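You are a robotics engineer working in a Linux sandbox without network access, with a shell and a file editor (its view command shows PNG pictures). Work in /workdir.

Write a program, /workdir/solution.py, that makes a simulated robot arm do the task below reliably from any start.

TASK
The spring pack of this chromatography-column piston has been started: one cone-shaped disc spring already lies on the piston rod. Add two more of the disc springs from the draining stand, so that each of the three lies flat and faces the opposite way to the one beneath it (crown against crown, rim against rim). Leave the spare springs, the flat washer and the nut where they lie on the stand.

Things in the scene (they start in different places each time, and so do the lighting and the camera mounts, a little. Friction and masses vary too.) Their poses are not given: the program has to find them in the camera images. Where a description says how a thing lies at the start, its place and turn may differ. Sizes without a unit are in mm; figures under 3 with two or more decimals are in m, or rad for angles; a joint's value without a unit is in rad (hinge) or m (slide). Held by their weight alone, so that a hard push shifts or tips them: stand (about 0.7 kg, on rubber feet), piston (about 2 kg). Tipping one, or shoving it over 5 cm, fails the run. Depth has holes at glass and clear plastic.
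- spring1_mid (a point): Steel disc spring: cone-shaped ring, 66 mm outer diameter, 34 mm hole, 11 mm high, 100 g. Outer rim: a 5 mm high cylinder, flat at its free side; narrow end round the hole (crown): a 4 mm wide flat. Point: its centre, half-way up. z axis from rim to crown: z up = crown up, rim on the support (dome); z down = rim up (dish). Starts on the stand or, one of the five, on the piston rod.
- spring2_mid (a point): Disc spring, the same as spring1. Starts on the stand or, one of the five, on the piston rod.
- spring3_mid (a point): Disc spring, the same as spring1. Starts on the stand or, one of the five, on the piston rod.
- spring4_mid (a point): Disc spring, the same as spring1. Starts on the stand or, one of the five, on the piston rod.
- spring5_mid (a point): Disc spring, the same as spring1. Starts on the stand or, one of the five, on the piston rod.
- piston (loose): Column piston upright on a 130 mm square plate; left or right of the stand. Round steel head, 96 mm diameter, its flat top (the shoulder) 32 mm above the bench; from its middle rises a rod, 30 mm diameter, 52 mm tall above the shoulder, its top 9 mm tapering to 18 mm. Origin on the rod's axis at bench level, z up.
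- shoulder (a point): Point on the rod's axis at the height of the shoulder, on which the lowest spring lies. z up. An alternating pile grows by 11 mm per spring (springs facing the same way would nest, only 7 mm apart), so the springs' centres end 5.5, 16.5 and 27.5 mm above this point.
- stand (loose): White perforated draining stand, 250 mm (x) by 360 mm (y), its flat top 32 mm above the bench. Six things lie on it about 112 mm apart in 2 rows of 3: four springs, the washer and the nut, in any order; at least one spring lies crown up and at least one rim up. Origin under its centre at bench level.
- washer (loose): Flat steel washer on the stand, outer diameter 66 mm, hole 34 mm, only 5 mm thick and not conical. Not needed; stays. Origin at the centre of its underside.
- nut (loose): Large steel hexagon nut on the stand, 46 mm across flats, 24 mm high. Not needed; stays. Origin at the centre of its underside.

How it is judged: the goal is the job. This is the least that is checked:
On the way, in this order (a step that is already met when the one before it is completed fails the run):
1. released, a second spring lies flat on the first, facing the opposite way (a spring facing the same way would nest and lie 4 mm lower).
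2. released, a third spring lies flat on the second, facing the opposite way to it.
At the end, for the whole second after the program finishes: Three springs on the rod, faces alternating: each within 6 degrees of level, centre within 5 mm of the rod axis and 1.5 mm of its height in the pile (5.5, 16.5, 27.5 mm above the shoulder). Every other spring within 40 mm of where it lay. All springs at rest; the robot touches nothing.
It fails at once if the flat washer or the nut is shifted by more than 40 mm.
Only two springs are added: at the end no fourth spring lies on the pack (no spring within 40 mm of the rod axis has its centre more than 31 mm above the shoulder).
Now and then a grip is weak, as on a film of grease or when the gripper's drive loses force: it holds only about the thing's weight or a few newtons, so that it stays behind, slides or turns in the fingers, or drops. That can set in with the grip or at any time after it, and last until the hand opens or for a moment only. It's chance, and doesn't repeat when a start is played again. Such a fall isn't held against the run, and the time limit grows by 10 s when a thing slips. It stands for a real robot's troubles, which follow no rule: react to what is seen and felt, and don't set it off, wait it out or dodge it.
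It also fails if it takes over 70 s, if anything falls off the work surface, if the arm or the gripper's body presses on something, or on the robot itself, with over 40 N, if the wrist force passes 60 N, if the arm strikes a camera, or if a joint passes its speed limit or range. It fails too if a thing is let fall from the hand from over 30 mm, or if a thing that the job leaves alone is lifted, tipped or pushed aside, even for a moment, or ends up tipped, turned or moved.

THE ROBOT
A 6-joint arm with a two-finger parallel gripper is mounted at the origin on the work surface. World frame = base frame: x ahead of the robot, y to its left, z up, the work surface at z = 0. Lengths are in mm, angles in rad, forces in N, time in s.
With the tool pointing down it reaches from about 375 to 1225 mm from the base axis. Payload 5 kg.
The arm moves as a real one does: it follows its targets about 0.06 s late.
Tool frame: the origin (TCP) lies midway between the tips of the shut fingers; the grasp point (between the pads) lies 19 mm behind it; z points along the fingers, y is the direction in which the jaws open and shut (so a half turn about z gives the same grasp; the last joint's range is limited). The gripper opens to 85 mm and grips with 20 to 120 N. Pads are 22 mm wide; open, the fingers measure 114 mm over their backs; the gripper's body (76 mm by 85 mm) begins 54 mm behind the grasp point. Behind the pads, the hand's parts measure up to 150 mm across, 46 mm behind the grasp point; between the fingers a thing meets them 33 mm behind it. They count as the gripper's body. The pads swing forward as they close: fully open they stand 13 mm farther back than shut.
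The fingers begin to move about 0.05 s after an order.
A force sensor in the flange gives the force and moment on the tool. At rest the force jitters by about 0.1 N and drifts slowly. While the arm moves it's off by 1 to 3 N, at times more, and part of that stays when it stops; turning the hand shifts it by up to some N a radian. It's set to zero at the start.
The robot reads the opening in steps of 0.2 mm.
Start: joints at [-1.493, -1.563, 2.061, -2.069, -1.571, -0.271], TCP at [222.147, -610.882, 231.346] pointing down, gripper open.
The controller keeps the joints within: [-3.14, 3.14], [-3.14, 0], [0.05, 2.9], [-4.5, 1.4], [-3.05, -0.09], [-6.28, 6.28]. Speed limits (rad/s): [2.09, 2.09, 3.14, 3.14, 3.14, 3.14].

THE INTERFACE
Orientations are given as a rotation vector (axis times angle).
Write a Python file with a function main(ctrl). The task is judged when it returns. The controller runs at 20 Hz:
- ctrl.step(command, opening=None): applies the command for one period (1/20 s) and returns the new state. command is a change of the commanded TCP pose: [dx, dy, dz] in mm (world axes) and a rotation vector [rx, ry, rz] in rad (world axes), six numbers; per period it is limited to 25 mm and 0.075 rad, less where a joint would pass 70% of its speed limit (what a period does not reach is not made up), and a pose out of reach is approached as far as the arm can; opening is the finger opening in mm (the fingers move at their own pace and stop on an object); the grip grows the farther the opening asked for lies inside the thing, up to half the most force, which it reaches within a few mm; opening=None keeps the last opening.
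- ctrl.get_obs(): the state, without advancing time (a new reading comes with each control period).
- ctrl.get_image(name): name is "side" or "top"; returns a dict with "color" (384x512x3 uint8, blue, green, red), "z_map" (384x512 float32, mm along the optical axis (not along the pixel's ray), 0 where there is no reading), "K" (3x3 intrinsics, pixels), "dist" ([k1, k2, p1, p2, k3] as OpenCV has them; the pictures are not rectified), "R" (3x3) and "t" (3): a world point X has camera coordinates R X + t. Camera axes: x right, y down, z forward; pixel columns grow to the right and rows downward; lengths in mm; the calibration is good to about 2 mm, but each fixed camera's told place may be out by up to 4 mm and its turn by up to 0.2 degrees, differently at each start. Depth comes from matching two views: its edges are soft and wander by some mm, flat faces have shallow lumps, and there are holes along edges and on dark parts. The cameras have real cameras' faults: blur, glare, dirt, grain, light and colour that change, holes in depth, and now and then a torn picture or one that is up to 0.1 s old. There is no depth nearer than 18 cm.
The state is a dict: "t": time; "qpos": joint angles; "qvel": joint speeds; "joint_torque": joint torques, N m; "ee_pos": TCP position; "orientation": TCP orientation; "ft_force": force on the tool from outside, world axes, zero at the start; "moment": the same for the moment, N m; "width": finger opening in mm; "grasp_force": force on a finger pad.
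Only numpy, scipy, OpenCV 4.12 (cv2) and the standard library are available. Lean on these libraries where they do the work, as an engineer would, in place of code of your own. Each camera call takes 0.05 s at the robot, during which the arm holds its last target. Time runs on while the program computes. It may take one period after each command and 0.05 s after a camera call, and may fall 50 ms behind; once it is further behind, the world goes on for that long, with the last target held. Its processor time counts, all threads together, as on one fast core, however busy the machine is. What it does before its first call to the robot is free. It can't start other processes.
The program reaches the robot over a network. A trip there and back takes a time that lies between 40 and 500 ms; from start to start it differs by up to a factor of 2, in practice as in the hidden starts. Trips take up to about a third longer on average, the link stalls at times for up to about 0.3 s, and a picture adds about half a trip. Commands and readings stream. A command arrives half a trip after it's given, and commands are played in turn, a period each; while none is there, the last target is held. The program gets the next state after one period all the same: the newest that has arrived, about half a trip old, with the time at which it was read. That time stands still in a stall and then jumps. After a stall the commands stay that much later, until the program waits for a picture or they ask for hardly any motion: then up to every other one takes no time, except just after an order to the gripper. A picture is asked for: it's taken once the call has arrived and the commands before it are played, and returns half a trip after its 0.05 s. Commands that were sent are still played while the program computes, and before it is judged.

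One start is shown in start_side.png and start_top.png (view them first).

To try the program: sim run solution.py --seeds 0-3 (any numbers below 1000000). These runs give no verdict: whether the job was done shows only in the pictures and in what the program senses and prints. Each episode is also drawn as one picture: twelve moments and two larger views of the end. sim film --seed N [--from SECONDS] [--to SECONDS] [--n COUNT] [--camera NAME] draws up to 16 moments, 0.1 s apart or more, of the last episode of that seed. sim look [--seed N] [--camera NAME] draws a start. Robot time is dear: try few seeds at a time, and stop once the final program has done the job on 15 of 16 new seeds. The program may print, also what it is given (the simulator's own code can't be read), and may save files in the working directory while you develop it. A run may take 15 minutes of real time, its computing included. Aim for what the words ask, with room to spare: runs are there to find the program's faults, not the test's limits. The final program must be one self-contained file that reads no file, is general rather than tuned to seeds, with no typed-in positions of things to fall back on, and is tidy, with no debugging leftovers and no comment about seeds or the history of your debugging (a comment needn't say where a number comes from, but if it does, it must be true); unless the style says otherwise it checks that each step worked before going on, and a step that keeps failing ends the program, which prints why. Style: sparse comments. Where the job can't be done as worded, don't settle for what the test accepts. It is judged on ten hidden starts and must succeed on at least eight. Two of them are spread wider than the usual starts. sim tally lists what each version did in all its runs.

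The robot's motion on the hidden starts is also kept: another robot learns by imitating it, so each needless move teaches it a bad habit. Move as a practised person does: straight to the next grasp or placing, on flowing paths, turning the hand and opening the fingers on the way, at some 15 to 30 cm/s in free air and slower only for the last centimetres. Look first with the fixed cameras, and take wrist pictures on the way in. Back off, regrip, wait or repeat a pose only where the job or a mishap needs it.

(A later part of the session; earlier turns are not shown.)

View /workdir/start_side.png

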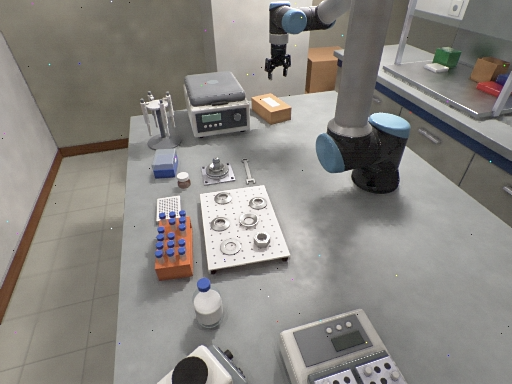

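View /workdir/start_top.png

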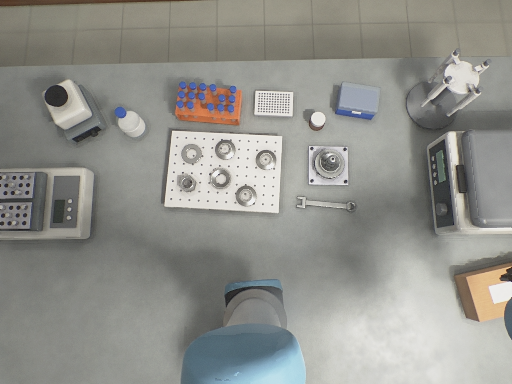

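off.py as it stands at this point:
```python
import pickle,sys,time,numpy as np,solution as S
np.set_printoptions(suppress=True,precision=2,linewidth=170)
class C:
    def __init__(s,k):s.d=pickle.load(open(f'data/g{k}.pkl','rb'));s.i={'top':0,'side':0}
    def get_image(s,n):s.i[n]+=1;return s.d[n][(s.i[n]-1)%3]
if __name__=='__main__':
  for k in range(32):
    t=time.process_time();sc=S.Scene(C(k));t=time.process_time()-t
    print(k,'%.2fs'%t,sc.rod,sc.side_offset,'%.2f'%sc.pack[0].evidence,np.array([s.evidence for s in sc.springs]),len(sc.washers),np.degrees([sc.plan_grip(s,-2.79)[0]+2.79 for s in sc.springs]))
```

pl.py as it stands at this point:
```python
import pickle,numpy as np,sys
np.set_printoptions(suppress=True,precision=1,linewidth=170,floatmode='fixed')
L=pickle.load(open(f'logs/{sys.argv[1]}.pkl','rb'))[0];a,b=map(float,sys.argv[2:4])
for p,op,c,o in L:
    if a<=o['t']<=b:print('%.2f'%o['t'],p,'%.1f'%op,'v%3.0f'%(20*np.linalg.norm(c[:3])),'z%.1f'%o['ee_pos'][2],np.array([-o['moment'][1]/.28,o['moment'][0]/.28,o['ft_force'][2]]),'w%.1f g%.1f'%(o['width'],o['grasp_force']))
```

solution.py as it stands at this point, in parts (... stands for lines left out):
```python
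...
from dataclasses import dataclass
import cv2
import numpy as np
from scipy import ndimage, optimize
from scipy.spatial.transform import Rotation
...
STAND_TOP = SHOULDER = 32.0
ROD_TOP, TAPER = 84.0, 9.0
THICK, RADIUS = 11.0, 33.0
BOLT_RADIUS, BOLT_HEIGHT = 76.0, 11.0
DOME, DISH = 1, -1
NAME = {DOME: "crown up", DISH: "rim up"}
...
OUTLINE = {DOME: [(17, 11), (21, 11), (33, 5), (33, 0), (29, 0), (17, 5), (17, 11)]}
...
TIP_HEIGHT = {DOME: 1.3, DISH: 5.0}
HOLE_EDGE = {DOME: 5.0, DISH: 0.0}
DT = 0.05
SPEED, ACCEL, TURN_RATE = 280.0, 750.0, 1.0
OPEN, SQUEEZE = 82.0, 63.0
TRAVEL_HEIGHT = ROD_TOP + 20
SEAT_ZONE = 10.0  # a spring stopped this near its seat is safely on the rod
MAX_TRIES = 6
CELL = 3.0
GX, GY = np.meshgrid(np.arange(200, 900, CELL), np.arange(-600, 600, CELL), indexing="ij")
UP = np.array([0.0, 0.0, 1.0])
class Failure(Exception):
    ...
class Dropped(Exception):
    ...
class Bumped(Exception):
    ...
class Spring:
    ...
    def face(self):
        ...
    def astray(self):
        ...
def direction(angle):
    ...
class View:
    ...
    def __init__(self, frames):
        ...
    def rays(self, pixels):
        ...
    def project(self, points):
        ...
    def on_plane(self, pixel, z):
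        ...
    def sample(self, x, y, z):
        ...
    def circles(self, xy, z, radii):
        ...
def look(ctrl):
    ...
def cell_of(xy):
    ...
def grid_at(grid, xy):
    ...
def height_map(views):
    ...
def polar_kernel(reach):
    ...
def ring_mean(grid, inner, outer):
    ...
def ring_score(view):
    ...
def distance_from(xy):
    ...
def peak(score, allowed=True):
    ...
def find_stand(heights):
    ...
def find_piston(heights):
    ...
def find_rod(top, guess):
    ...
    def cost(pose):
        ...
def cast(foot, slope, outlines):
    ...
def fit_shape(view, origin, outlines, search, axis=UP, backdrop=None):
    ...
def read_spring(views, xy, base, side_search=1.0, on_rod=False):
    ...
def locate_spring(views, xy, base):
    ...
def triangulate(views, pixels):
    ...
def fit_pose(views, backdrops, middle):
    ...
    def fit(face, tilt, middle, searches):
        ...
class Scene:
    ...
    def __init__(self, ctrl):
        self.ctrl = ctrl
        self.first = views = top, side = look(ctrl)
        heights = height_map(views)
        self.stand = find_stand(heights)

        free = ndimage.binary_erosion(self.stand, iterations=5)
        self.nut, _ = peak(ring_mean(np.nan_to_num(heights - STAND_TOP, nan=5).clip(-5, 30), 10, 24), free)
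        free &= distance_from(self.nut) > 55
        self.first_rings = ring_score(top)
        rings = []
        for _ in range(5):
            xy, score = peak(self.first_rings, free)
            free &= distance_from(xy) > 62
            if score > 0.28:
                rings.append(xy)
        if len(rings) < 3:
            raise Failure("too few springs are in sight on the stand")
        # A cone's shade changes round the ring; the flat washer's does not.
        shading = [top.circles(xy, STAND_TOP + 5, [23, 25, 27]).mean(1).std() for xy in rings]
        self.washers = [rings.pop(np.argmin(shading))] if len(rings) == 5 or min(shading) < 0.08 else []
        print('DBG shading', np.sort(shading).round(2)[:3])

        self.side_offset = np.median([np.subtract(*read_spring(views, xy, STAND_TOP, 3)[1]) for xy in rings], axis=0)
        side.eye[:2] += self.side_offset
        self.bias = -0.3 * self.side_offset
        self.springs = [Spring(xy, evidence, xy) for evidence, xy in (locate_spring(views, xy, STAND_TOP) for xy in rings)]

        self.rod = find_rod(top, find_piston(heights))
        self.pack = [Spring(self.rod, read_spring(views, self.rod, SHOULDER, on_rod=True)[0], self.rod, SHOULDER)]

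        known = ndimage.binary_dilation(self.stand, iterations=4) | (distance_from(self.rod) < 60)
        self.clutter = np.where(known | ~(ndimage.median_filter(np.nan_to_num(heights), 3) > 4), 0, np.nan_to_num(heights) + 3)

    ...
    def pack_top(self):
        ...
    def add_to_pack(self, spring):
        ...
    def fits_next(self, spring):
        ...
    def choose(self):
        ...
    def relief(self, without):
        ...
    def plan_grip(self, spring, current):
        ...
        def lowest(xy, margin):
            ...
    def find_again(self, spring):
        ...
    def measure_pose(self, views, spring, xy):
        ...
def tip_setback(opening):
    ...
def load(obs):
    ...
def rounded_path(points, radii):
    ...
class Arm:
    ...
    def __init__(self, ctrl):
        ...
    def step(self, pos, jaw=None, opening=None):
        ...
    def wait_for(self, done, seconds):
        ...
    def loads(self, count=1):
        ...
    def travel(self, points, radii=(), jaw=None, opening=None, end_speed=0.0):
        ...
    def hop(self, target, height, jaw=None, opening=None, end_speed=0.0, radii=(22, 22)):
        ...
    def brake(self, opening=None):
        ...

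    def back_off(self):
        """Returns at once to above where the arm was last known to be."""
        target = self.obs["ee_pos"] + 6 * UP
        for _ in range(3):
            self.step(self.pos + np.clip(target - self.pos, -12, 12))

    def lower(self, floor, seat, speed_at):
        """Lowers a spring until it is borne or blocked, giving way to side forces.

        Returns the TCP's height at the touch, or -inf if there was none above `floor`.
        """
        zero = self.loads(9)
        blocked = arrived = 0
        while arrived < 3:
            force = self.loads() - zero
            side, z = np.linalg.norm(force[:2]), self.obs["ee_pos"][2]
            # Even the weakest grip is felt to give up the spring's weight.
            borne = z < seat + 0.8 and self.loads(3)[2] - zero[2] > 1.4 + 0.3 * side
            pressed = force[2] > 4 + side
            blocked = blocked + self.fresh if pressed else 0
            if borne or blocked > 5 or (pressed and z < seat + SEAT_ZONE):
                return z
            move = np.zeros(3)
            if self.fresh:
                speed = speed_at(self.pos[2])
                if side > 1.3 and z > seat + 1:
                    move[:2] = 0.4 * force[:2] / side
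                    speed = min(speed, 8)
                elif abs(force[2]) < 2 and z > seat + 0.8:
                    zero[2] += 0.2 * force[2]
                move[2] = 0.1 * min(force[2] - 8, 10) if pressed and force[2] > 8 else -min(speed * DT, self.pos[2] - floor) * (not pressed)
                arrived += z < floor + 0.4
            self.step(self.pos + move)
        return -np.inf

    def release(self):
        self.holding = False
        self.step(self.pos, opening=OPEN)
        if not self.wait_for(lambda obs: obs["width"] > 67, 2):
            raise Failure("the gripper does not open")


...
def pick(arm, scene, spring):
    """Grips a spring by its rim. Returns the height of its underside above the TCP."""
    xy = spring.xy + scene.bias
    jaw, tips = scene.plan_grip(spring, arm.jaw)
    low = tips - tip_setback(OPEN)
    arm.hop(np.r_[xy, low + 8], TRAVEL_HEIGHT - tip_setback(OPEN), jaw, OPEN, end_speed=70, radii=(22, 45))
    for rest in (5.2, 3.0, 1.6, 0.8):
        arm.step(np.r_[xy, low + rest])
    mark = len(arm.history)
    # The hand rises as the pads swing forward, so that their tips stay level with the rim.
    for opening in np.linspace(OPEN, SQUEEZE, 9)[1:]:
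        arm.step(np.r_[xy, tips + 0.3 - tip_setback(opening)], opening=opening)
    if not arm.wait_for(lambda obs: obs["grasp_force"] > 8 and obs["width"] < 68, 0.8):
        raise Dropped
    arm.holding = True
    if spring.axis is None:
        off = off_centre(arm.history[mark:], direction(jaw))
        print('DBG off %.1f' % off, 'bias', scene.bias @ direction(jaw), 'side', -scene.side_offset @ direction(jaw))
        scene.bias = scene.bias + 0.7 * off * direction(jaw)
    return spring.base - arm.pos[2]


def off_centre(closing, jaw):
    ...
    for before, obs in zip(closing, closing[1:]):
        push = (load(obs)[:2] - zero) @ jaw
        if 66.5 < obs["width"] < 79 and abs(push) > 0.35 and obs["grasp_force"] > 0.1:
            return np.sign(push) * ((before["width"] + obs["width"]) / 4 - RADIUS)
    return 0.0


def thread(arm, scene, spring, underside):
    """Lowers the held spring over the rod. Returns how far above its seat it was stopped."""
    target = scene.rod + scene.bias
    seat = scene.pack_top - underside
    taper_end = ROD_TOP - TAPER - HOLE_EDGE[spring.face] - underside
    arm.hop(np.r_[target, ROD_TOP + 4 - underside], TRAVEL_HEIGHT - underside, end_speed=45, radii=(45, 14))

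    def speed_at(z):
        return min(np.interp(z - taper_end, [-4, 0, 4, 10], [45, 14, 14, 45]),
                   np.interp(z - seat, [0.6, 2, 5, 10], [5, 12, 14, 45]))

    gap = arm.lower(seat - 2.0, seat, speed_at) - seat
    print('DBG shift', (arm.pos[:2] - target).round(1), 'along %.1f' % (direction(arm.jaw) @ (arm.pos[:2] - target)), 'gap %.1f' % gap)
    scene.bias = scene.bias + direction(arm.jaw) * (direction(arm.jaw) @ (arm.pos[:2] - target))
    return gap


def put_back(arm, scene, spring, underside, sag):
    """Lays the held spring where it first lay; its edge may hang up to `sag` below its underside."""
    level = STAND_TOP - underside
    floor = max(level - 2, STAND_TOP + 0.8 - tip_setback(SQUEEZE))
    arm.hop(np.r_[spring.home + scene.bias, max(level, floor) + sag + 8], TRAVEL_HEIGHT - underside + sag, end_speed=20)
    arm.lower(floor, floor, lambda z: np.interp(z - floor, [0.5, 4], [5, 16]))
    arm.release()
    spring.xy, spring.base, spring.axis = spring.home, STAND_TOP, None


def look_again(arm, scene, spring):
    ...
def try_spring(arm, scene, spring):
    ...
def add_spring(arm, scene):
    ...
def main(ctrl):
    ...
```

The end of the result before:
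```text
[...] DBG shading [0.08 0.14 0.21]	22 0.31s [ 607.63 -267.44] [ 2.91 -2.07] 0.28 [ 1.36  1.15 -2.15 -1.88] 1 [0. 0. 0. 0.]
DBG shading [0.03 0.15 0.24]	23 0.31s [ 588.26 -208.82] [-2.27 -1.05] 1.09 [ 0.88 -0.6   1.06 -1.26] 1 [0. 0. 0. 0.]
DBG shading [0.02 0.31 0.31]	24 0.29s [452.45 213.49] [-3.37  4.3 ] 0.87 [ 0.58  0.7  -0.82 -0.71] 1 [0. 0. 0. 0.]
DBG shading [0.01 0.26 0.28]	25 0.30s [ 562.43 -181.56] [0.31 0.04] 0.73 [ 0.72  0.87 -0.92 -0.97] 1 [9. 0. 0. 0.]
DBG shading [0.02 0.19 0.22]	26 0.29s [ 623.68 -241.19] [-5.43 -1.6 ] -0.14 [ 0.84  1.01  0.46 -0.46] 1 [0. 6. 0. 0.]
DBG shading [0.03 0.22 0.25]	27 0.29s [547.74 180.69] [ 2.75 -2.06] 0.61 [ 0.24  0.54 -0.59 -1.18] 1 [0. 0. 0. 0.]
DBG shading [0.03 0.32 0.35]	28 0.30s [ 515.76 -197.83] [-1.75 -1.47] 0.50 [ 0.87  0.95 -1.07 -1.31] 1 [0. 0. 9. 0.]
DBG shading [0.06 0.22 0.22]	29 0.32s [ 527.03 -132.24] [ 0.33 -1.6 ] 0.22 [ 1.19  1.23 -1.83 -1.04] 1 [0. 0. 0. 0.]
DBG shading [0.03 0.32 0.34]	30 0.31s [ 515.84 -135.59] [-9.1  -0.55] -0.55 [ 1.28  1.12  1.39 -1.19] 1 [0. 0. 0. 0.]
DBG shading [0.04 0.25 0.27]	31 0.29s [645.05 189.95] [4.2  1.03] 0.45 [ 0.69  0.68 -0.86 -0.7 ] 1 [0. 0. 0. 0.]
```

```bash
cd /workdir; python3 - <<'E'
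s=open('solution.py').read()
i=s.index("        # A cone's shade");j=s.index("        self.side_offset =")
s=s[:i]+'''        # A cone's shade changes round the ring, and it stands taller than the flat washer.
        conical = [top.circles(xy, STAND_TOP + 5, [23, 25, 27]).mean(1).std() + 0.03 * (grid_at(rise, xy)[0] - 3.5)
                   for xy in rings]
        self.washers = [rings.pop(np.argmin(conical))] if len(rings) == 5 or min(conical) < 0.14 else []
        print('DBG conical', np.sort(conical).round(2)[:3])

'''+s[j:]
s=s.replace('''        self.nut, _ = peak(ring_mean(np.nan_to_num(heights - STAND_TOP, nan=5).clip(-5, 30), 10, 24), free)
''','''        rise = ring_mean(np.nan_to_num(heights - STAND_TOP, nan=5).clip(-5, 30), 12, 28)
        self.nut, _ = peak(rise, free)
''')
open('solution.py','w').write(s)
E
OMP_NUM_THREADS=1 python3 off.py | grep DBG | cut -c12- | paste - - - -; cat solution.py wrap.py > dev.py; sim run dev.py --seeds 0-7
```

```text
 [0.04 0.24 0.26]	 [0.01 0.32 0.38]	 [0.07 0.22 0.33]	 [0.05 0.32 0.35]
 [0.09 0.33 0.38]	 [0.01 0.32 0.35]	 [0.06 0.27 0.33]	 [0.03 0.32 0.38]
 [0.06 0.18 0.23]	 [0.02 0.36 0.4 ]	 [0.01 0.27 0.27]	 [0.02 0.39 0.41]
 [0.01 0.27 0.3 ]	 [0.03 0.26 0.27]	 [0.01 0.35 0.36]	 [-0.01  0.34  0.38]
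 [0.02 0.25 0.27]	 [0.03 0.24 0.28]	 [0.08 0.39 0.41]	 [0.02 0.27 0.37]
 [-0.01  0.32  0.35]	 [0.11 0.32 0.35]	 [0.06 0.26 0.27]	 [0.06 0.25 0.35]
 [0.01 0.37 0.39]	 [0.   0.31 0.33]	 [-0.    0.29  0.29]	 [0.02 0.3  0.31]
 [0.03 0.35 0.42]	 [0.09 0.29 0.32]	 [0.07 0.38 0.42]	 [0.02 0.35 0.36]
seed 0: ran (17.39 s, 0.38 s of it while the program computed)
  peaks (forces smoothed over 0.04 s; joint_speed as a share of its limit): {'wrist_N': 15.42, 'joint_speed': 0.32}
  printed:
    DBG conical [0.04 0.24 0.26]
    DBG [ 552.3 -172.3] [ 1.4 -2.2] [-0.38  0.62  0.48  0.19 -0.33]
    DBG off 0.0 bias 0.13805654473106502 side 0.46018848243688326
    DBG shift [-1.6 -0.1] along 1.5 gap -0.4
    spring 2 lies on the pack, crown up
    DBG off 0.0 bias 1.6313076827057833 side 0.46018848243688326
    DBG shift [0. 0.] along 0.0 gap -0.8
    spring 3 lies on the pack, rim up
    LOG 97996 t=15.7
seed 1: ran (18.48 s, 0.36 s of it while the program computed)
  peaks (forces smoothed over 0.04 s; joint_speed as a share of its limit): {'wrist_N': 10.45, 'joint_speed': 0.29}
  printed:
    DBG conical [0.05 0.32 0.35]
    DBG [510.6 211.6] [-3.3 -0.7] [-0.45  0.96  0.67  0.54 -0.96]
    DBG off 0.0 bias -0.9990622239607493 side -3.330207413202498
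    DBG shift [0. 0.] along 0.0 gap -0.5
    spring 2 lies on the pack, crown up
    DBG off 0.0 bias -0.9990622239607493 side -3.330207413202498
    DBG shift [0. 0.] along 0.0 gap -0.7
    spring 3 lies on the pack, rim up
    LOG 19302 t=16.9
seed 2: ran (18.88 s, 0.4 s of it while the program computed)
  peaks (forces smoothed over 0.04 s; joint_speed as a share of its limit): {'wrist_N': 11.85, 'joint_speed': 0.28}
  printed:
    DBG conical [0.09 0.33 0.38]
    DBG [ 556.4 -133.4] [-2.6 -4.1] [-0.36  0.56  0.47  0.59 -1.39]
    DBG off 3.0 bias -1.2887694224766912 side -4.295898074922305
    DBG shift [-0.8  0.9] along 0.2 gap -0.5
    spring 2 lies on the pack, crown up
    DBG off 0.0 bias 0.8263920130230726 side -4.692437161791927
    DBG shift [0. 0.] along 0.0 gap -0.9
    spring 3 lies on the pack, rim up
    LOG 43720 t=17.2
seed 3: ran (16.58 s, 0.4 s of it while the program computed)
  peaks (forces smoothed over 0.04 s; joint_speed as a share of its limit): {'wrist_N': 12.82, 'joint_speed': 0.29}
  printed:
    DBG conical [0.01 0.32 0.38]
    DBG [503.7 244.4] [ 0.7 -5.6] [ 0.79  1.   -0.99  0.78 -1.67]
    DBG off 0.0 bias -0.37397123466696536 side -1.246570782223218
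    DBG shift [0. 0.] along 0.0 gap -0.5
    spring 2 lies on the pack, rim up
    DBG off 0.0 bias -0.37397123466696536 side -1.246570782223218
    DBG shift [0. 0.] along 0.0 gap -0.6
    spring 3 lies on the pack, crown up
    LOG 886 t=15.0
seed 4: ran (20.18 s, 0.33 s of it while the program computed)
  peaks (forces smoothed over 0.04 s; joint_speed as a share of its limit): {'wrist_N': 26.58, 'joint_speed': 0.33}
  printed:
    DBG conical [0.07 0.22 0.33]
    DBG [ 471.7 -173.4] [-2.2 -0.4] [-0.9  -1.16  0.79  0.79  0.5 ]
    DBG off 0.0 bias -0.6539845775790335 side -2.1799485919301116
    DBG shift [0. 0.] along 0.0 gap -0.5
    spring 2 lies on the pack, crown up
    DBG off 0.0 bias -0.6539845775790335 side -2.1799485919301116
    DBG shift [ 2.1 -2.4] along -1.1 gap -0.9
    spring 3 lies on the pack, rim up
    LOG 55072 t=18.5
seed 5: ran (17.38 s, 0.32 s of it while the program computed)
  peaks (forces smoothed over 0.04 s; joint_speed as a share of its limit): {'wrist_N': 21.22, 'joint_speed': 0.28}
  printed:
    DBG conical [0.01 0.32 0.35]
    DBG [472.4 158.1] [-2.5  1.2] [ 0.65 -0.99 -0.71  0.57  0.6 ]
    DBG off -1.2 bias -0.5646308059340133 side -1.8821026864467105
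    DBG shift [0. 0.] along 0.0 gap -0.8
    spring 2 lies on the pack, rim up
    DBG off -1.2 bias -1.4361308059340163 side -1.8821026864467105
    DBG shift [-1.   0.7] along 0.7 gap -0.7
    spring 3 lies on the pack, crown up
    LOG 45400 t=15.8
seed 6: ran (17.92 s, 0.33 s of it while the program computed)
  peaks (forces smoothed over 0.04 s; joint_speed as a share of its limit): {'wrist_N': 12.2, 'joint_speed': 0.27}
  printed:
    DBG conical [0.03 0.32 0.38]
    DBG [ 576. -207.] [ 0.2 -1.2] [ 0.5   0.96  0.86 -0.86 -0.85]
    DBG off 0.0 bias -0.1413128134607978 side -0.47104271153599264
    DBG shift [0. 0.] along 0.0 gap -0.5
    spring 2 lies on the pack, rim up
    DBG off 0.0 bias -0.1413128134607978 side -0.47104271153599264
    DBG shift [0. 0.] along 0.0 gap -0.6
    spring 3 lies on the pack, crown up
    LOG 77270 t=16.3
seed 7: ran (17.66 s, 0.33 s of it while the program computed)
  peaks (forces smoothed over 0.04 s; joint_speed as a share of its limit): {'wrist_N': 16.97, 'joint_speed': 0.28}
  printed:
    DBG conical [0.06 0.27 0.33]
    DBG [638.  281.1] [-6.4 -3. ] [ 0.51  1.31  0.44 -1.04 -1.47]
    DBG off 0.0 bias -2.107710558742416 side -7.025701862474719
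    DBG shift [3.4 1.2] along -3.6 gap -0.3
    spring 2 lies on the pack, rim up
    DBG off 0.0 bias -5.7035910693737515 side -7.025701862474719
    DBG shift [0. 0.] along 0.0 gap -0.7
    spring 3 lies on the pack, crown up
    LOG 51391 t=15.9
seed 0 drawn, picture: /workdir/pics/film_43_0.png
seed 1 drawn, picture: /workdir/pics/film_43_1.png
seed 2 drawn, picture: /workdir/pics/film_43_2.png
seed 3 drawn, picture: /workdir/pics/film_43_3.png
seed 4 drawn, picture: /workdir/pics/film_43_4.png
seed 5 drawn, picture: /workdir/pics/film_43_5.png
seed 6 drawn, picture: /workdir/pics/film_43_6.png
seed 7 drawn, picture: /workdir/pics/film_43_7.png
8 run
```

```bash
cd /workdir; cat > pc.py <<'E'
import pickle,numpy as np,sys
from solution import load
from scipy.spatial.transform import Rotation
for k in sys.argv[1:]:
    L=pickle.load(open(f'logs/{k}.pkl','rb'))[0]
    for i in range(1,len(L)):
        if L[i-1][1]==82 and L[i][1]<82:
            O=[x[3] for x in L[i+1:i+13]];y=Rotation.from_rotvec(O[0]['orientation']).as_matrix()[:,1]
            print(k,' '.join('%.0f:%.2f/%.1f'%(o['width'],load(o)@y,o['grasp_force']) for o in O))
E
python3 pc.py 97996 19302 43720 886 55072 45400 77270 51391; python3 pl.py 55072 15.5 18.3
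```

```text
97996 82:0.07/0.0 82:0.09/0.0 79:0.08/0.0 77:0.12/0.0 74:0.07/0.0 72:0.03/0.0 70:0.04/0.0 67:0.10/0.0 65:-0.09/2.5 63:0.02/23.5 63:0.06/23.9 63:0.02/23.9
97996 82:0.01/0.0 82:0.01/0.0 79:0.05/0.0 77:0.09/0.0 74:0.12/0.0 72:0.09/0.0 70:0.04/0.0 67:0.13/0.0 65:-0.04/7.7 64:-0.06/29.2 64:0.07/29.5 64:0.04/29.5
19302 82:0.03/0.0 80:0.02/0.0 77:-0.03/0.0 75:-0.07/0.0 73:-0.05/0.0 70:-0.05/0.0 68:-0.05/0.0 66:-0.05/0.0 64:-0.01/22.2 63:-0.10/23.6 63:0.05/23.6 63:0.07/23.6
19302 82:0.02/0.0 80:0.02/0.0 77:-0.01/0.0 75:-0.02/0.0 73:-0.05/0.0 70:0.01/0.0 68:0.01/0.0 66:0.20/1.0 64:-0.05/26.2 64:0.02/27.5 64:0.04/27.5 64:-0.05/27.5
43720 82:-0.08/0.0 80:-0.01/0.0 78:-0.00/0.0 75:0.00/0.0 73:-0.01/0.0 71:0.41/0.3 68:0.03/0.0 66:0.94/0.4 64:1.42/18.0 63:-0.07/23.6 63:-0.10/23.7 63:-0.15/23.7
43720 82:-0.08/0.0 80:-0.02/0.0 78:-0.01/0.0 75:-0.03/0.0 73:-0.02/0.0 71:-0.08/0.0 68:-0.04/0.0 66:0.15/0.2 64:0.37/23.7 64:-0.11/29.2 64:-0.08/29.3 64:-0.16/29.3
886 82:0.07/0.0 80:-0.01/0.0 77:-0.04/0.0 75:-0.06/0.0 73:-0.07/0.0 70:0.02/0.0 68:0.06/0.0 66:-0.02/0.0 64:-0.16/24.6 63:0.01/26.3 63:0.05/26.3 63:0.01/26.3
886 82:-0.00/0.0 80:0.06/0.0 77:-0.07/0.0 75:-0.02/0.0 73:-0.04/0.0 70:0.00/0.0 68:0.28/0.2 66:1.00/0.7 64:-0.12/23.0 63:-0.05/24.2 63:0.00/24.3 63:0.01/24.3
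55072 82:-0.03/0.0 82:-0.03/0.0 82:-0.10/0.0 82:-0.10/0.0 82:-0.04/0.0 80:-0.04/0.0 77:-0.05/0.0 75:-0.21/0.0 73:-0.06/0.0 70:-0.12/0.0 68:-0.06/0.0 66:0.41/0.6
55072 82:-0.06/0.0 82:-0.06/0.0 82:-0.07/0.0 82:-0.07/0.0 82:-0.11/0.0 80:-0.06/0.0 77:-0.16/0.0 75:-0.04/0.0 73:-0.08/0.0 70:-0.10/0.0 68:-0.04/0.0 66:-0.32/0.5
45400 82:-0.03/0.0 81:-0.05/0.0 81:-0.05/0.0 75:0.00/0.0 74:0.01/0.0 72:-0.01/0.0 70:0.05/0.0 67:-0.97/0.4 65:0.12/7.4 64:0.03/29.2 64:-0.01/29.5 64:0.00/29.5
45400 82:-0.10/0.0 82:-0.08/0.0 79:-0.09/0.0 77:-0.06/0.0 74:-0.07/0.0 72:-0.02/0.0 70:-0.08/0.0 67:-1.12/0.5 65:-0.02/5.2 63:-0.01/24.3 63:-0.08/24.6 63:-0.10/24.6
77270 82:0.05/0.0 80:0.15/0.0 78:0.05/0.0 75:0.04/0.0 73:0.04/0.0 71:0.08/0.0 68:0.08/0.0 66:0.14/0.0 64:1.81/22.1 64:-0.04/29.2 64:0.04/29.3 64:-0.01/29.3
77270 82:0.01/0.0 80:0.07/0.0 78:0.13/0.0 75:0.03/0.0 73:0.03/0.0 71:-0.02/0.0 68:0.01/0.0 66:0.18/0.1 64:0.49/21.0 63:0.01/26.0 63:-0.06/26.0 63:-0.06/26.1
51391 82:-0.00/0.0 80:-0.09/0.0 77:-0.08/0.0 75:0.01/0.0 73:0.03/0.0 70:-0.14/0.1 68:-0.17/0.1 66:-0.09/0.1 64:-0.23/26.4 64:-0.04/28.1 64:-0.01/28.1 64:0.03/28.1
51391 82:-0.07/0.0 80:-0.03/0.0 77:-0.07/0.0 75:-0.09/0.0 73:-0.04/0.0 70:-0.02/0.0 68:-0.02/0.0 66:0.30/0.8 64:-0.10/24.1 64:-0.10/24.1 64:-0.10/24.1 64:-0.10/24.1
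15.51 [ 472.4 -173.2   79.2] 63.0 v 20 z91.6 [-0.0 -0.2 -1.9] w63.5 g28.5
15.56 [ 472.4 -173.2   78.4] 63.0 v 15 z88.1 [ 0.0  0.0 -1.6] w63.5 g28.5
15.61 [ 472.4 -173.2   77.7] 63.0 v 14 z85.5 [ 0.0  0.1 -0.8] w63.5 g28.5
15.66 [ 472.4 -173.2   77.0] 63.0 v 14 z83.4 [ 0.1 -0.0 -1.2] w63.5 g28.5
15.71 [ 472.4 -173.2   76.3] 63.0 v 14 z81.6 [ 0.0  0.0 -0.9] w63.5 g28.5
15.76 [ 472.4 -173.2   75.6] 63.0 v 14 z80.2 [ 0.0 -0.0 -1.0] w63.5 g28.5
15.81 [ 472.4 -173.2   74.9] 63.0 v 14 z79.1 [ 0.1  0.0 -0.6] w63.5 g28.5
15.86 [ 472.4 -173.2   74.2] 63.0 v 14 z78.3 [ 0.1  0.0 -0.4] w63.5 g28.5
15.91 [ 472.4 -173.2   73.2] 63.0 v 20 z77.6 [-0.0  0.1 -0.8] w63.5 g28.5
15.96 [ 472.4 -173.2   71.8] 63.0 v 27 z76.9 [ 0.1  0.0 -1.0] w63.5 g28.5
16.01 [ 472.4 -173.2   69.9] 63.0 v 38 z76.2 [ 0.1  0.0 -1.0] w63.5 g28.5
16.06 [ 472.4 -173.2   67.7] 63.0 v 45 z75.6 [ 0.2 -0.1 -0.5] w63.5 g28.5
16.11 [ 472.4 -173.2   65.4] 63.0 v 45 z74.9 [ 0.6 -0.6 -0.2] w63.5 g28.5
16.16 [ 472.4 -173.2   63.2] 63.0 v 45 z74.2 [ 1.1 -1.1  0.7] w63.5 g28.6
16.21 [ 472.7 -173.5   62.8] 63.0 v 11 z73.3 [ 1.8 -2.1  0.9] w63.5 g28.6
16.26 [ 472.9 -173.8   62.4] 63.0 v 11 z72.1 [ 2.8 -3.3 -0.0] w63.5 g28.5
16.31 [ 473.2 -174.1   62.0] 63.0 v 11 z70.3 [ 2.7 -3.2 -0.2] w63.5 g28.6
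16.36 [ 473.4 -174.5   61.6] 63.0 v 11 z68.1 [ 2.5 -2.9 -0.3] w63.5 g28.5
16.41 [ 473.7 -174.8   61.2] 63.0 v 11 z65.8 [ 2.6 -3.0 -0.1] w63.5 g28.5
16.46 [ 473.9 -175.1   60.8] 63.0 v 11 z63.9 [ 2.5 -2.8 -0.8] w63.5 g28.5
16.51 [ 474.2 -175.4   60.4] 63.0 v 11 z62.9 [ 1.3 -1.4 -0.4] w63.5 g28.5
16.56 [ 474.5 -175.7   60.0] 63.0 v 11 z62.4 [ 0.2  0.0 -0.8] w63.5 g28.5
16.61 [ 474.5 -175.7   59.0] 63.0 v 21 z61.9 [ 0.1  0.0 -0.9] w63.5 g28.5
16.66 [ 474.5 -175.7   58.2] 63.0 v 14 z61.5 [ 0.0  0.0 -0.9] w63.5 g28.5
16.71 [ 474.5 -175.7   57.6] 63.0 v 14 z61.1 [ 0.1  0.1 -0.7] w63.5 g28.5
16.76 [ 474.5 -175.7   56.9] 63.0 v 13 z60.7 [ 0.1  0.0 -0.8] w63.5 g28.5
16.81 [ 474.5 -175.7   56.3] 63.0 v 13 z60.3 [-0.0 -0.0 -0.5] w63.5 g28.5
16.86 [ 474.5 -175.7   55.7] 63.0 v 12 z59.8 [ 0.0 -0.0 -0.4] w63.5 g28.5
16.91 [ 474.5 -175.7   55.1] 63.0 v 11 z59.0 [ 0.0 -0.0 -0.6] w63.5 g28.5
16.96 [ 474.5 -175.7   54.7] 63.0 v  8 z58.2 [ 0.0  0.0 -0.3] w63.5 g28.5
17.01 [ 474.5 -175.7   54.4] 63.0 v  6 z57.5 [-0.1  0.0 -0.5] w63.5 g28.5
17.06 [ 474.5 -175.7   54.2] 63.0 v  5 z56.9 [ 0.1  0.1 -0.8] w63.5 g28.5
17.11 [ 474.5 -175.7   53.9] 63.0 v  5 z56.2 [-0.0  0.1 -0.7] w63.5 g28.5
17.16 [ 474.5 -175.7   53.7] 63.0 v  5 z55.6 [-0.0  0.1 -0.5] w63.5 g28.5
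17.21 [ 474.5 -175.7   53.4] 63.0 v  5 z55.1 [-0.0 -0.0 -0.5] w63.5 g28.5
17.26 [ 474.5 -175.7   53.2] 63.0 v  5 z54.7 [ 0.1  0.0 -0.8] w63.5 g28.5
17.31 [ 474.5 -175.7   52.9] 63.0 v  5 z54.4 [ 0.0  0.0 -0.6] w63.5 g28.5
17.36 [ 474.5 -175.7   52.7] 63.0 v  5 z54.1 [ 0.1  0.0 -0.6] w63.5 g28.5
17.41 [ 474.5 -175.7   52.4] 63.0 v  5 z53.9 [ 0.0 -0.0 -0.6] w63.5 g28.5
17.46 [ 474.5 -175.7   52.2] 63.0 v  5 z53.6 [ 0.0  0.0 -0.7] w63.5 g28.5
17.51 [ 474.5 -175.7   51.9] 63.0 v  5 z53.4 [ 0.1  0.0 -0.4] w63.5 g28.5
17.56 [ 474.5 -175.7   51.9] 63.0 v  0 z53.2 [-0.9  0.4  4.2] w63.5 g28.8
17.61 [ 474.5 -175.7   51.9] 63.0 v  0 z53.1 [-1.4  0.9  8.1] w63.5 g29.1
17.66 [ 474.5 -175.7   51.9] 82.0 v  0 z53.0 [-1.9  1.2 11.6] w63.5 g29.3
17.71 [ 474.5 -175.7   51.9] 82.0 v  0 z52.9 [-2.5  1.6 15.3] w63.5 g29.6
17.76 [ 474.5 -175.7   51.9] 82.0 v  0 z52.8 [-4.1  2.8 20.2] w63.5 g29.9
17.81 [ 474.5 -175.7   51.9] 82.0 v  0 z52.8 [-6.0  4.1 24.7] w63.5 g30.2
17.86 [ 474.5 -175.7   51.9] 82.0 v  0 z52.8 [-6.4  4.3 24.6] w63.5 g30.2
17.91 [ 474.5 -175.7   51.9] 82.0 v  0 z52.4 [ 0.0  0.1 -0.1] w69.3 g0.0
17.96 [ 474.5 -175.7   52.8] 82.0 v 18 z52.1 [-0.0  0.1 -0.2] w76.1 g0.0
18.01 [ 474.5 -175.7   55.4] 82.0 v 51 z52.0 [0.1 0.0 0.2] w81.5 g0.0
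18.06 [ 474.5 -175.7   59.7] 82.0 v 86 z52.0 [0.0 0.0 0.3] w81.9 g0.0
18.11 [ 474.5 -175.7   65.7] 82.0 v121 z51.9 [0.0 0.1 0.2] w82.1 g0.0
18.16 [ 474.5 -175.7   73.4] 82.0 v155 z52.1 [ 0.0  0.0 -0.5] w82.1 g0.0
18.21 [ 474.5 -175.7   82.5] 82.0 v181 z53.0 [ 0.0 -0.0 -1.1] w82.1 g0.0
18.26 [ 474.5 -175.7   90.2] 82.0 v155 z55.5 [ 0.1  0.0 -2.4] w82.1 g0.0
```

```bash
cd /workdir; python3 - <<'E'
s=open('solution.py').read()
def rep(a,b):
    global s
    assert s.count(a)==1,a
    s=s.replace(a,b)
def between(a,b,new):
    global s
    i=s.index(a);j=s.index(b,i) if b else len(s)
    s=s[:i]+new+s[j:]
between('    if spring.axis is None:\n        off =','def thread','    return spring.base - arm.pos[2]\n\n\n')
rep('    mark = len(arm.history)\n','')
rep('self.bias = -0.3 *','self.bias = -0.4 *')
between('    def lower(','    def release','''    def lower(self, seat, floor, speed_at):
        """Lowers a spring until it is borne or blocked, giving way to side forces.

        `seat` is the TCP height at which a touch is due. Returns that of the touch, or -inf if none above `floor`.
        """
        zero = self.loads(9)
        blocked = arrived = 0
        while arrived < 3:
            force = self.loads() - zero
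            side, z = np.linalg.norm(force[:2]), self.obs["ee_pos"][2]
            # Even the weakest grip is felt to give up the spring's weight.
            borne = z < seat + 0.6 and self.loads(3)[2] - zero[2] > 1.4 + 0.3 * side
            pressed = force[2] > 4 + side
            blocked = blocked + self.fresh if pressed else 0
            if borne or blocked > 5 or (pressed and z < seat + SEAT_ZONE):
                return z
            move = np.zeros(3)
            if self.fresh:
                speed = speed_at(self.pos[2])
                if side > 1.3 and z > seat + 1:
                    move[:2] = 0.4 * force[:2] / side
                    speed = min(speed, 8)
                elif abs(force[2]) < 2 and z > seat + 0.6:
                    zero[2] += 0.2 * force[2]
                if pressed:
                    move[2] = np.clip(0.1 * (force[2] - 8), 0, 1)
                else:
                    # Readings come late: past the seat the command stays close to the last one.
                    deepest = max(floor, min(seat - 0.8, z - 0.6))
                    move[2] = -np.clip(self.pos[2] - deepest, 0, speed * DT)
                arrived += z < floor + 0.4
            self.step(self.pos + move)
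        return -np.inf

''')
rep('arm.lower(seat - 2.0, seat, speed_at)','arm.lower(seat, seat - 2.2, speed_at)')
rep('arm.lower(floor, floor, lambda z: np.interp(z - floor, [0.5, 4], [5, 16]))','arm.lower(max(level, floor), floor, lambda z: np.interp(z - max(level, floor), [0.5, 4], [5, 16]))')
open('solution.py','w').write(s)
E
cat > hook.py <<'E'

_H={}
def _hook(s):
    if not _H:
        r=np.random.default_rng(int(s.ims[0][1]['t'][0]*1000)%100000+SALT)
        _H.update(grip=r.integers(1,3),frac=r.uniform(*FR),n=0,held=False,left=None)
        import gc
        _H['scene']=[o for o in gc.get_objects() if type(o).__name__=='Scene'][0]
    H=_H
    held=s.op==SQUEEZE
    if held and not H['held']:H['n']+=1;H['p0']=s.p.copy()
    H['held']=held
    if held and H['n']==H['grip'] and H['left'] is None and s.log:
        rod=H['scene'].rod;d0=np.linalg.norm(H['p0'][:2]-rod);d=np.linalg.norm(s.p[:2]-rod)
        f=1-d/d0
        if H['frac']<0: go=s.p[2]-H['p0'][2]>-H['frac']*100
        elif H['frac']>1: go=d<6 and s.p[2]<95-(H['frac']-1)*100
        else: go=f>H['frac']
        if go:H['left']=2;print('INJECT grip',H['grip'],'frac %.2f'%H['frac'],s.p.round(),'t %.1f'%s.log[-1][3]['t'])
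    if H['left']:
        H['left']-=1;return 70. if held else s.op
    return s.op
E
(cat solution.py hook.py; echo "SALT=0;FR=(0.1,0.98)"; cat wrap.py) > devf.py; sim run devf.py --seeds 8-15 | grep -v -e conical -e drawn
```

```text
seed 8: stopped at 17.02 s: the program stopped with an error, or used up its computing time (17.02 s, 0.85 s of it while the program computed)
  peaks (forces smoothed over 0.04 s; joint_speed as a share of its limit): {'wrist_N': 9.68, 'joint_speed': 0.3}
  printed:
    Traceback (most recent call last):
      File "/workdir/devf.py", line 817, in main
        try:_main(p)
            ~~~~~^^^
      File "/workdir/devf.py", line 772, in main
        add_spring(arm, scene)
        ~~~~~~~~~~^^^^^^^^^^^^
      File "/workdir/devf.py", line 759, in add_spring
        look_again(arm, scene, spring)
        ~~~~~~~~~~^^^^^^^^^^^^^^^^^^^^
      File "/workdir/devf.py", line 701, in look_again
        if scene.find_again(spring):
           ~~~~~~~~~~~~~~~~^^^^^^^^
      File "/workdir/devf.py", line 465, in find_again
        self.measure_pose(views, spring, xy)
        ~~~~~~~~~~~~~~~~~^^^^^^^^^^^^^^^^^^^
      File "/workdir/devf.py", line 482, in measure_pose
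        face, middle, axis = fit_pose(views, self.first, np.r_[top.on_plane(pixel, z), z])
                             ~~~~~~~~^^^^^^^^^^^^^^^^^^^^^^^^^^^^^^^^^^^^^^^^^^^^^^^^^^^^^
      File "/workdir/devf.py", line 338, in fit_pose
        best = min((fit(face, best[2] + step, best[3], (1, 1)) for step in steps), key=lambda result: result[0])
      File "/workdir/devf.py", line 338, in <genexpr>
        best = min((fit(face, best[2] + step, best[3], (1, 1)) for step in steps), key=lambda result: result[0])
                    ~~~^^^^^^^^^^^^^^^^^^^^^^^^^^^^^^^^^^^^^^^
      File "/workdir/devf.py", line 327, in fit
        fits = [fit_shape(view, middle - axis * THICK / 2, [OUTLINE[face]], search, axis, backdrop)
                ~~~~~~~~~^^^^^^^^^^^^^^^^^^^^^^^^^^^^^^^^^^^^^^^^^^^^^^^^^^^^^^^^^^^^^^^^^^^^^^^^^^
      File "/workdir/devf.py", line 288, in fit_shape
        seen = cv2.remap(fine, np.float32(4 * (pixels + shifts[:, None])), None, cv2.INTER_LINEAR)
    cv2.error: OpenCV(4.12.0) /io/opencv/modules/imgproc/src/imgwarp.cpp:1703: error: (-215:Assertion failed) !_map1.empty() in function 'remap'
    
    DBG [ 610.5 -222.5] [ 1.3 -0.2] [-0.5   0.9   0.97  1.25 -0.78]
    DBG shift [0. 0.] along 0.0 gap -0.4
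    spring 2 lies on the pack, crown up
    INJECT grip 2 frac 0.58 [611. -79. 104.] t 13.1
    the spring fell from the hand
    DBG fresh [595.51752287 -95.71848493] 0.61403257
    LOG 65734 t=16.7
seed 9: stopped at 17.59 s: the program stopped with an error, or used up its computing time (17.59 s, 0.75 s of it while the program computed)
  peaks (forces smoothed over 0.04 s; joint_speed as a share of its limit): {'wrist_N': 9.26, 'joint_speed': 0.29}
  printed:
    Traceback (most recent call last):
      File "/workdir/devf.py", line 817, in main
        try:_main(p)
            ~~~~~^^^
      File "/workdir/devf.py", line 772, in main
        add_spring(arm, scene)
        ~~~~~~~~~~^^^^^^^^^^^^
      File "/workdir/devf.py", line 759, in add_spring
        look_again(arm, scene, spring)
        ~~~~~~~~~~^^^^^^^^^^^^^^^^^^^^
      File "/workdir/devf.py", line 701, in look_again
        if scene.find_again(spring):
           ~~~~~~~~~~~~~~~~^^^^^^^^
      File "/workdir/devf.py", line 465, in find_again
        self.measure_pose(views, spring, xy)
        ~~~~~~~~~~~~~~~~~^^^^^^^^^^^^^^^^^^^
      File "/workdir/devf.py", line 482, in measure_pose
        face, middle, axis = fit_pose(views, self.first, np.r_[top.on_plane(pixel, z), z])
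                             ~~~~~~~~^^^^^^^^^^^^^^^^^^^^^^^^^^^^^^^^^^^^^^^^^^^^^^^^^^^^^
      File "/workdir/devf.py", line 338, in fit_pose
        best = min((fit(face, best[2] + step, best[3], (1, 1)) for step in steps), key=lambda result: result[0])
      File "/workdir/devf.py", line 338, in <genexpr>
        best = min((fit(face, best[2] + step, best[3], (1, 1)) for step in steps), key=lambda result: result[0])
                    ~~~^^^^^^^^^^^^^^^^^^^^^^^^^^^^^^^^^^^^^^^
      File "/workdir/devf.py", line 327, in fit
        fits = [fit_shape(view, middle - axis * THICK / 2, [OUTLINE[face]], search, axis, backdrop)
                ~~~~~~~~~^^^^^^^^^^^^^^^^^^^^^^^^^^^^^^^^^^^^^^^^^^^^^^^^^^^^^^^^^^^^^^^^^^^^^^^^^^
      File "/workdir/devf.py", line 288, in fit_shape
        seen = cv2.remap(fine, np.float32(4 * (pixels + shifts[:, None])), None, cv2.INTER_LINEAR)
    cv2.error: OpenCV(4.12.0) /io/opencv/modules/imgproc/src/imgwarp.cpp:1703: error: (-215:Assertion failed) !_map1.empty() in function 'remap'
    
    DBG [583.5 179.5] [-0.5 -3.5] [-0.39  0.73 -1.24  0.87  0.77]
    DBG shift [-4.3 -1.1] along 4.4 gap -0.6
    spring 2 lies on the pack, crown up
    INJECT grip 2 frac 0.19 [ 524. -150.  104.] t 13.3
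    the spring fell from the hand
    DBG fresh [ 553.88920382 -105.7088061 ] 0.37718445
    LOG 16088 t=17.2
seed 10: stopped at 10.27 s: the program stopped with an error, or used up its computing time (10.27 s, 0.82 s of it while the program computed)
  peaks (forces smoothed over 0.04 s; joint_speed as a share of its limit): {'wrist_N': 2.26, 'joint_speed': 0.31}
  printed:
    Traceback (most recent call last):
      File "/workdir/devf.py", line 817, in main
        try:_main(p)
            ~~~~~^^^
      File "/workdir/devf.py", line 772, in main
        add_spring(arm, scene)
        ~~~~~~~~~~^^^^^^^^^^^^
      File "/workdir/devf.py", line 759, in add_spring
        look_again(arm, scene, spring)
        ~~~~~~~~~~^^^^^^^^^^^^^^^^^^^^
      File "/workdir/devf.py", line 701, in look_again
        if scene.find_again(spring):
           ~~~~~~~~~~~~~~~~^^^^^^^^
      File "/workdir/devf.py", line 465, in find_again
        self.measure_pose(views, spring, xy)
        ~~~~~~~~~~~~~~~~~^^^^^^^^^^^^^^^^^^^
      File "/workdir/devf.py", line 482, in measure_pose
        face, middle, axis = fit_pose(views, self.first, np.r_[top.on_plane(pixel, z), z])
                             ~~~~~~~~^^^^^^^^^^^^^^^^^^^^^^^^^^^^^^^^^^^^^^^^^^^^^^^^^^^^^
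      File "/workdir/devf.py", line 335, in fit_pose
        best = min((fit(face, tilt, middle, (2, 3)) for tilt in tilts), key=lambda result: result[0])
      File "/workdir/devf.py", line 335, in <genexpr>
        best = min((fit(face, tilt, middle, (2, 3)) for tilt in tilts), key=lambda result: result[0])
                    ~~~^^^^^^^^^^^^^^^^^^^^^^^^^^^^
      File "/workdir/devf.py", line 327, in fit
        fits = [fit_shape(view, middle - axis * THICK / 2, [OUTLINE[face]], search, axis, backdrop)
                ~~~~~~~~~^^^^^^^^^^^^^^^^^^^^^^^^^^^^^^^^^^^^^^^^^^^^^^^^^^^^^^^^^^^^^^^^^^^^^^^^^^
      File "/workdir/devf.py", line 288, in fit_shape
        seen = cv2.remap(fine, np.float32(4 * (pixels + shifts[:, None])), None, cv2.INTER_LINEAR)
    cv2.error: OpenCV(4.12.0) /io/opencv/modules/imgproc/src/imgwarp.cpp:1703: error: (-215:Assertion failed) !_map1.empty() in function 'remap'
    
    DBG [ 522.4 -186.6] [-0.3 -7.3] [ 0.75  0.49  0.98 -0.47 -1.22]
    INJECT grip 1 frac 0.53 [508. -86. 104.] t 6.4
    the spring fell from the hand
    DBG fresh [499.37818676 -78.16380956] 0.3990334
    LOG 67962 t=9.8
seed 11: stopped at 9.12 s: the program stopped with an error, or used up its computing time (9.12 s, 0.74 s of it while the program computed)
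  peaks (forces smoothed over 0.04 s; joint_speed as a share of its limit): {'wrist_N': 2.76, 'joint_speed': 0.29}
  printed:
    Traceback (most recent call last):
      File "/workdir/devf.py", line 817, in main
        try:_main(p)
            ~~~~~^^^
      File "/workdir/devf.py", line 772, in main
        add_spring(arm, scene)
        ~~~~~~~~~~^^^^^^^^^^^^
      File "/workdir/devf.py", line 759, in add_spring
        look_again(arm, scene, spring)
        ~~~~~~~~~~^^^^^^^^^^^^^^^^^^^^
      File "/workdir/devf.py", line 701, in look_again
        if scene.find_again(spring):
           ~~~~~~~~~~~~~~~~^^^^^^^^
      File "/workdir/devf.py", line 465, in find_again
        self.measure_pose(views, spring, xy)
        ~~~~~~~~~~~~~~~~~^^^^^^^^^^^^^^^^^^^
      File "/workdir/devf.py", line 482, in measure_pose
        face, middle, axis = fit_pose(views, self.first, np.r_[top.on_plane(pixel, z), z])
                             ~~~~~~~~^^^^^^^^^^^^^^^^^^^^^^^^^^^^^^^^^^^^^^^^^^^^^^^^^^^^^
      File "/workdir/devf.py", line 335, in fit_pose
        best = min((fit(face, tilt, middle, (2, 3)) for tilt in tilts), key=lambda result: result[0])
      File "/workdir/devf.py", line 335, in <genexpr>
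        best = min((fit(face, tilt, middle, (2, 3)) for tilt in tilts), key=lambda result: result[0])
                    ~~~^^^^^^^^^^^^^^^^^^^^^^^^^^^^
      File "/workdir/devf.py", line 327, in fit
        fits = [fit_shape(view, middle - axis * THICK / 2, [OUTLINE[face]], search, axis, backdrop)
                ~~~~~~~~~^^^^^^^^^^^^^^^^^^^^^^^^^^^^^^^^^^^^^^^^^^^^^^^^^^^^^^^^^^^^^^^^^^^^^^^^^^
      File "/workdir/devf.py", line 288, in fit_shape
        seen = cv2.remap(fine, np.float32(4 * (pixels + shifts[:, None])), None, cv2.INTER_LINEAR)
    cv2.error: OpenCV(4.12.0) /io/opencv/modules/imgproc/src/imgwarp.cpp:1703: error: (-215:Assertion failed) !_map1.empty() in function 'remap'
    
    DBG [ 592.4 -219.9] [-5.2  4.5] [ 0.55  0.64 -1.01  0.78 -0.59]
    INJECT grip 1 frac 0.29 [543. -78. 104.] t 5.5
    the spring fell from the hand
    DBG fresh [535.46816071 -95.99742563] 0.4457512
    LOG 74072 t=8.8
seed 12: stopped at 9.31 s: the program stopped with an error, or used up its computing time (9.31 s, 0.78 s of it while the program computed)
  peaks (forces smoothed over 0.04 s; joint_speed as a share of its limit): {'wrist_N': 3.09, 'joint_speed': 0.29}
  printed:
    Traceback (most recent call last):
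      File "/workdir/devf.py", line 817, in main
        try:_main(p)
            ~~~~~^^^
      File "/workdir/devf.py", line 772, in main
        add_spring(arm, scene)
        ~~~~~~~~~~^^^^^^^^^^^^
      File "/workdir/devf.py", line 759, in add_spring
        look_again(arm, scene, spring)
        ~~~~~~~~~~^^^^^^^^^^^^^^^^^^^^
      File "/workdir/devf.py", line 701, in look_again
        if scene.find_again(spring):
           ~~~~~~~~~~~~~~~~^^^^^^^^
      File "/workdir/devf.py", line 465, in find_again
        self.measure_pose(views, spring, xy)
        ~~~~~~~~~~~~~~~~~^^^^^^^^^^^^^^^^^^^
      File "/workdir/devf.py", line 482, in measure_pose
        face, middle, axis = fit_pose(views, self.first, np.r_[top.on_plane(pixel, z), z])
                             ~~~~~~~~^^^^^^^^^^^^^^^^^^^^^^^^^^^^^^^^^^^^^^^^^^^^^^^^^^^^^
      File "/workdir/devf.py", line 338, in fit_pose
        best = min((fit(face, best[2] + step, best[3], (1, 1)) for step in steps), key=lambda result: result[0])
      File "/workdir/devf.py", line 338, in <genexpr>
        best = min((fit(face, best[2] + step, best[3], (1, 1)) for step in steps), key=lambda result: result[0])
                    ~~~^^^^^^^^^^^^^^^^^^^^^^^^^^^^^^^^^^^^^^^
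      File "/workdir/devf.py", line 327, in fit
        fits = [fit_shape(view, middle - axis * THICK / 2, [OUTLINE[face]], search, axis, backdrop)
                ~~~~~~~~~^^^^^^^^^^^^^^^^^^^^^^^^^^^^^^^^^^^^^^^^^^^^^^^^^^^^^^^^^^^^^^^^^^^^^^^^^^
      File "/workdir/devf.py", line 288, in fit_shape
        seen = cv2.remap(fine, np.float32(4 * (pixels + shifts[:, None])), None, cv2.INTER_LINEAR)
    cv2.error: OpenCV(4.12.0) /io/opencv/modules/imgproc/src/imgwarp.cpp:1703: error: (-215:Assertion failed) !_map1.empty() in function 'remap'
    
    DBG [410.4 118.3] [-4.7  1.1] [ 0.63  0.79  1.01 -0.94 -0.87]
    INJECT grip 1 frac 0.40 [459. -14. 104.] t 5.3
    the spring fell from the hand
    DBG fresh [448.44840811 -11.54792299] 0.5264426
    LOG 83969 t=9.0
seed 13: stopped at 17.57 s: the program stopped with an error, or used up its computing time (17.57 s, 0.62 s of it while the program computed)
  peaks (forces smoothed over 0.04 s; joint_speed as a share of its limit): {'wrist_N': 9.07, 'joint_speed': 0.33}
  printed:
    Traceback (most recent call last):
      File "/workdir/devf.py", line 817, in main
        try:_main(p)
            ~~~~~^^^
      File "/workdir/devf.py", line 772, in main
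        add_spring(arm, scene)
        ~~~~~~~~~~^^^^^^^^^^^^
      File "/workdir/devf.py", line 759, in add_spring
        look_again(arm, scene, spring)
        ~~~~~~~~~~^^^^^^^^^^^^^^^^^^^^
      File "/workdir/devf.py", line 701, in look_again
        if scene.find_again(spring):
           ~~~~~~~~~~~~~~~~^^^^^^^^
      File "/workdir/devf.py", line 465, in find_again
        self.measure_pose(views, spring, xy)
        ~~~~~~~~~~~~~~~~~^^^^^^^^^^^^^^^^^^^
      File "/workdir/devf.py", line 482, in measure_pose
        face, middle, axis = fit_pose(views, self.first, np.r_[top.on_plane(pixel, z), z])
                             ~~~~~~~~^^^^^^^^^^^^^^^^^^^^^^^^^^^^^^^^^^^^^^^^^^^^^^^^^^^^^
      File "/workdir/devf.py", line 335, in fit_pose
        best = min((fit(face, tilt, middle, (2, 3)) for tilt in tilts), key=lambda result: result[0])
      File "/workdir/devf.py", line 335, in <genexpr>
        best = min((fit(face, tilt, middle, (2, 3)) for tilt in tilts), key=lambda result: result[0])
                    ~~~^^^^^^^^^^^^^^^^^^^^^^^^^^^^
      File "/workdir/devf.py", line 327, in fit
        fits = [fit_shape(view, middle - axis * THICK / 2, [OUTLINE[face]], search, axis, backdrop)
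                ~~~~~~~~~^^^^^^^^^^^^^^^^^^^^^^^^^^^^^^^^^^^^^^^^^^^^^^^^^^^^^^^^^^^^^^^^^^^^^^^^^^
      File "/workdir/devf.py", line 288, in fit_shape
        seen = cv2.remap(fine, np.float32(4 * (pixels + shifts[:, None])), None, cv2.INTER_LINEAR)
    cv2.error: OpenCV(4.12.0) /io/opencv/modules/imgproc/src/imgwarp.cpp:1703: error: (-215:Assertion failed) !_map1.empty() in function 'remap'
    
    DBG [504.2  74.8] [-2.1  2. ] [-0.68  0.78  0.99  0.7  -0.92]
    DBG shift [0. 0.] along 0.0 gap -0.5
    spring 2 lies on the pack, crown up
    INJECT grip 2 frac 0.93 [505.  52. 104.] t 12.8
    the spring fell from the hand
    DBG fresh [499.61023175 -68.12046595] 0.25930408
    LOG 2021 t=17.2
seed 14: ran (18.46 s, 0.47 s of it while the program computed)
  peaks (forces smoothed over 0.04 s; joint_speed as a share of its limit): {'wrist_N': 8.18, 'joint_speed': 0.29}
  printed:
    DBG [660. 217.] [-3.1  3.1] [-0.99  0.78  0.5   0.81 -1.31]
    INJECT grip 1 frac 0.88 [664. 194. 100.] t 6.3
    the spring fell from the hand
    DBG fresh [ 355.12902505 -360.12202079] 0.13065994
    DBG pack 0.6203559
    spring 2 lies on the pack, crown up
    DBG shift [0. 0.] along 0.0 gap -0.6
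    spring 3 lies on the pack, rim up
    LOG 76519 t=16.9
seed 15: stopped at 9.03 s: the program stopped with an error, or used up its computing time (9.03 s, 0.59 s of it while the program computed)
  peaks (forces smoothed over 0.04 s; joint_speed as a share of its limit): {'wrist_N': 2.24, 'joint_speed': 0.29}
  printed:
    Traceback (most recent call last):
      File "/workdir/devf.py", line 817, in main
        try:_main(p)
            ~~~~~^^^
      File "/workdir/devf.py", line 772, in main
        add_spring(arm, scene)
        ~~~~~~~~~~^^^^^^^^^^^^
      File "/workdir/devf.py", line 759, in add_spring
        look_again(arm, scene, spring)
        ~~~~~~~~~~^^^^^^^^^^^^^^^^^^^^
      File "/workdir/devf.py", line 701, in look_again
        if scene.find_again(spring):
           ~~~~~~~~~~~~~~~~^^^^^^^^
      File "/workdir/devf.py", line 465, in find_again
        self.measure_pose(views, spring, xy)
        ~~~~~~~~~~~~~~~~~^^^^^^^^^^^^^^^^^^^
      File "/workdir/devf.py", line 482, in measure_pose
        face, middle, axis = fit_pose(views, self.first, np.r_[top.on_plane(pixel, z), z])
                             ~~~~~~~~^^^^^^^^^^^^^^^^^^^^^^^^^^^^^^^^^^^^^^^^^^^^^^^^^^^^^
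      File "/workdir/devf.py", line 335, in fit_pose
        best = min((fit(face, tilt, middle, (2, 3)) for tilt in tilts), key=lambda result: result[0])
      File "/workdir/devf.py", line 335, in <genexpr>
        best = min((fit(face, tilt, middle, (2, 3)) for tilt in tilts), key=lambda result: result[0])
                    ~~~^^^^^^^^^^^^^^^^^^^^^^^^^^^^
      File "/workdir/devf.py", line 327, in fit
        fits = [fit_shape(view, middle - axis * THICK / 2, [OUTLINE[face]], search, axis, backdrop)
                ~~~~~~~~~^^^^^^^^^^^^^^^^^^^^^^^^^^^^^^^^^^^^^^^^^^^^^^^^^^^^^^^^^^^^^^^^^^^^^^^^^^
      File "/workdir/devf.py", line 288, in fit_shape
        seen = cv2.remap(fine, np.float32(4 * (pixels + shifts[:, None])), None, cv2.INTER_LINEAR)
    cv2.error: OpenCV(4.12.0) /io/opencv/modules/imgproc/src/imgwarp.cpp:1703: error: (-215:Assertion failed) !_map1.empty() in function 'remap'
    
    DBG [ 478.9 -254.9] [ 1.8 -5.1] [ 1.5   1.11  1.19 -0.86 -1.22]
    INJECT grip 1 frac 0.15 [520. -62. 104.] t 5.4
    the spring fell from the hand
    DBG fresh [ 494.02925941 -122.78656029] 0.6068328
    LOG 2211 t=8.7
8 run
```

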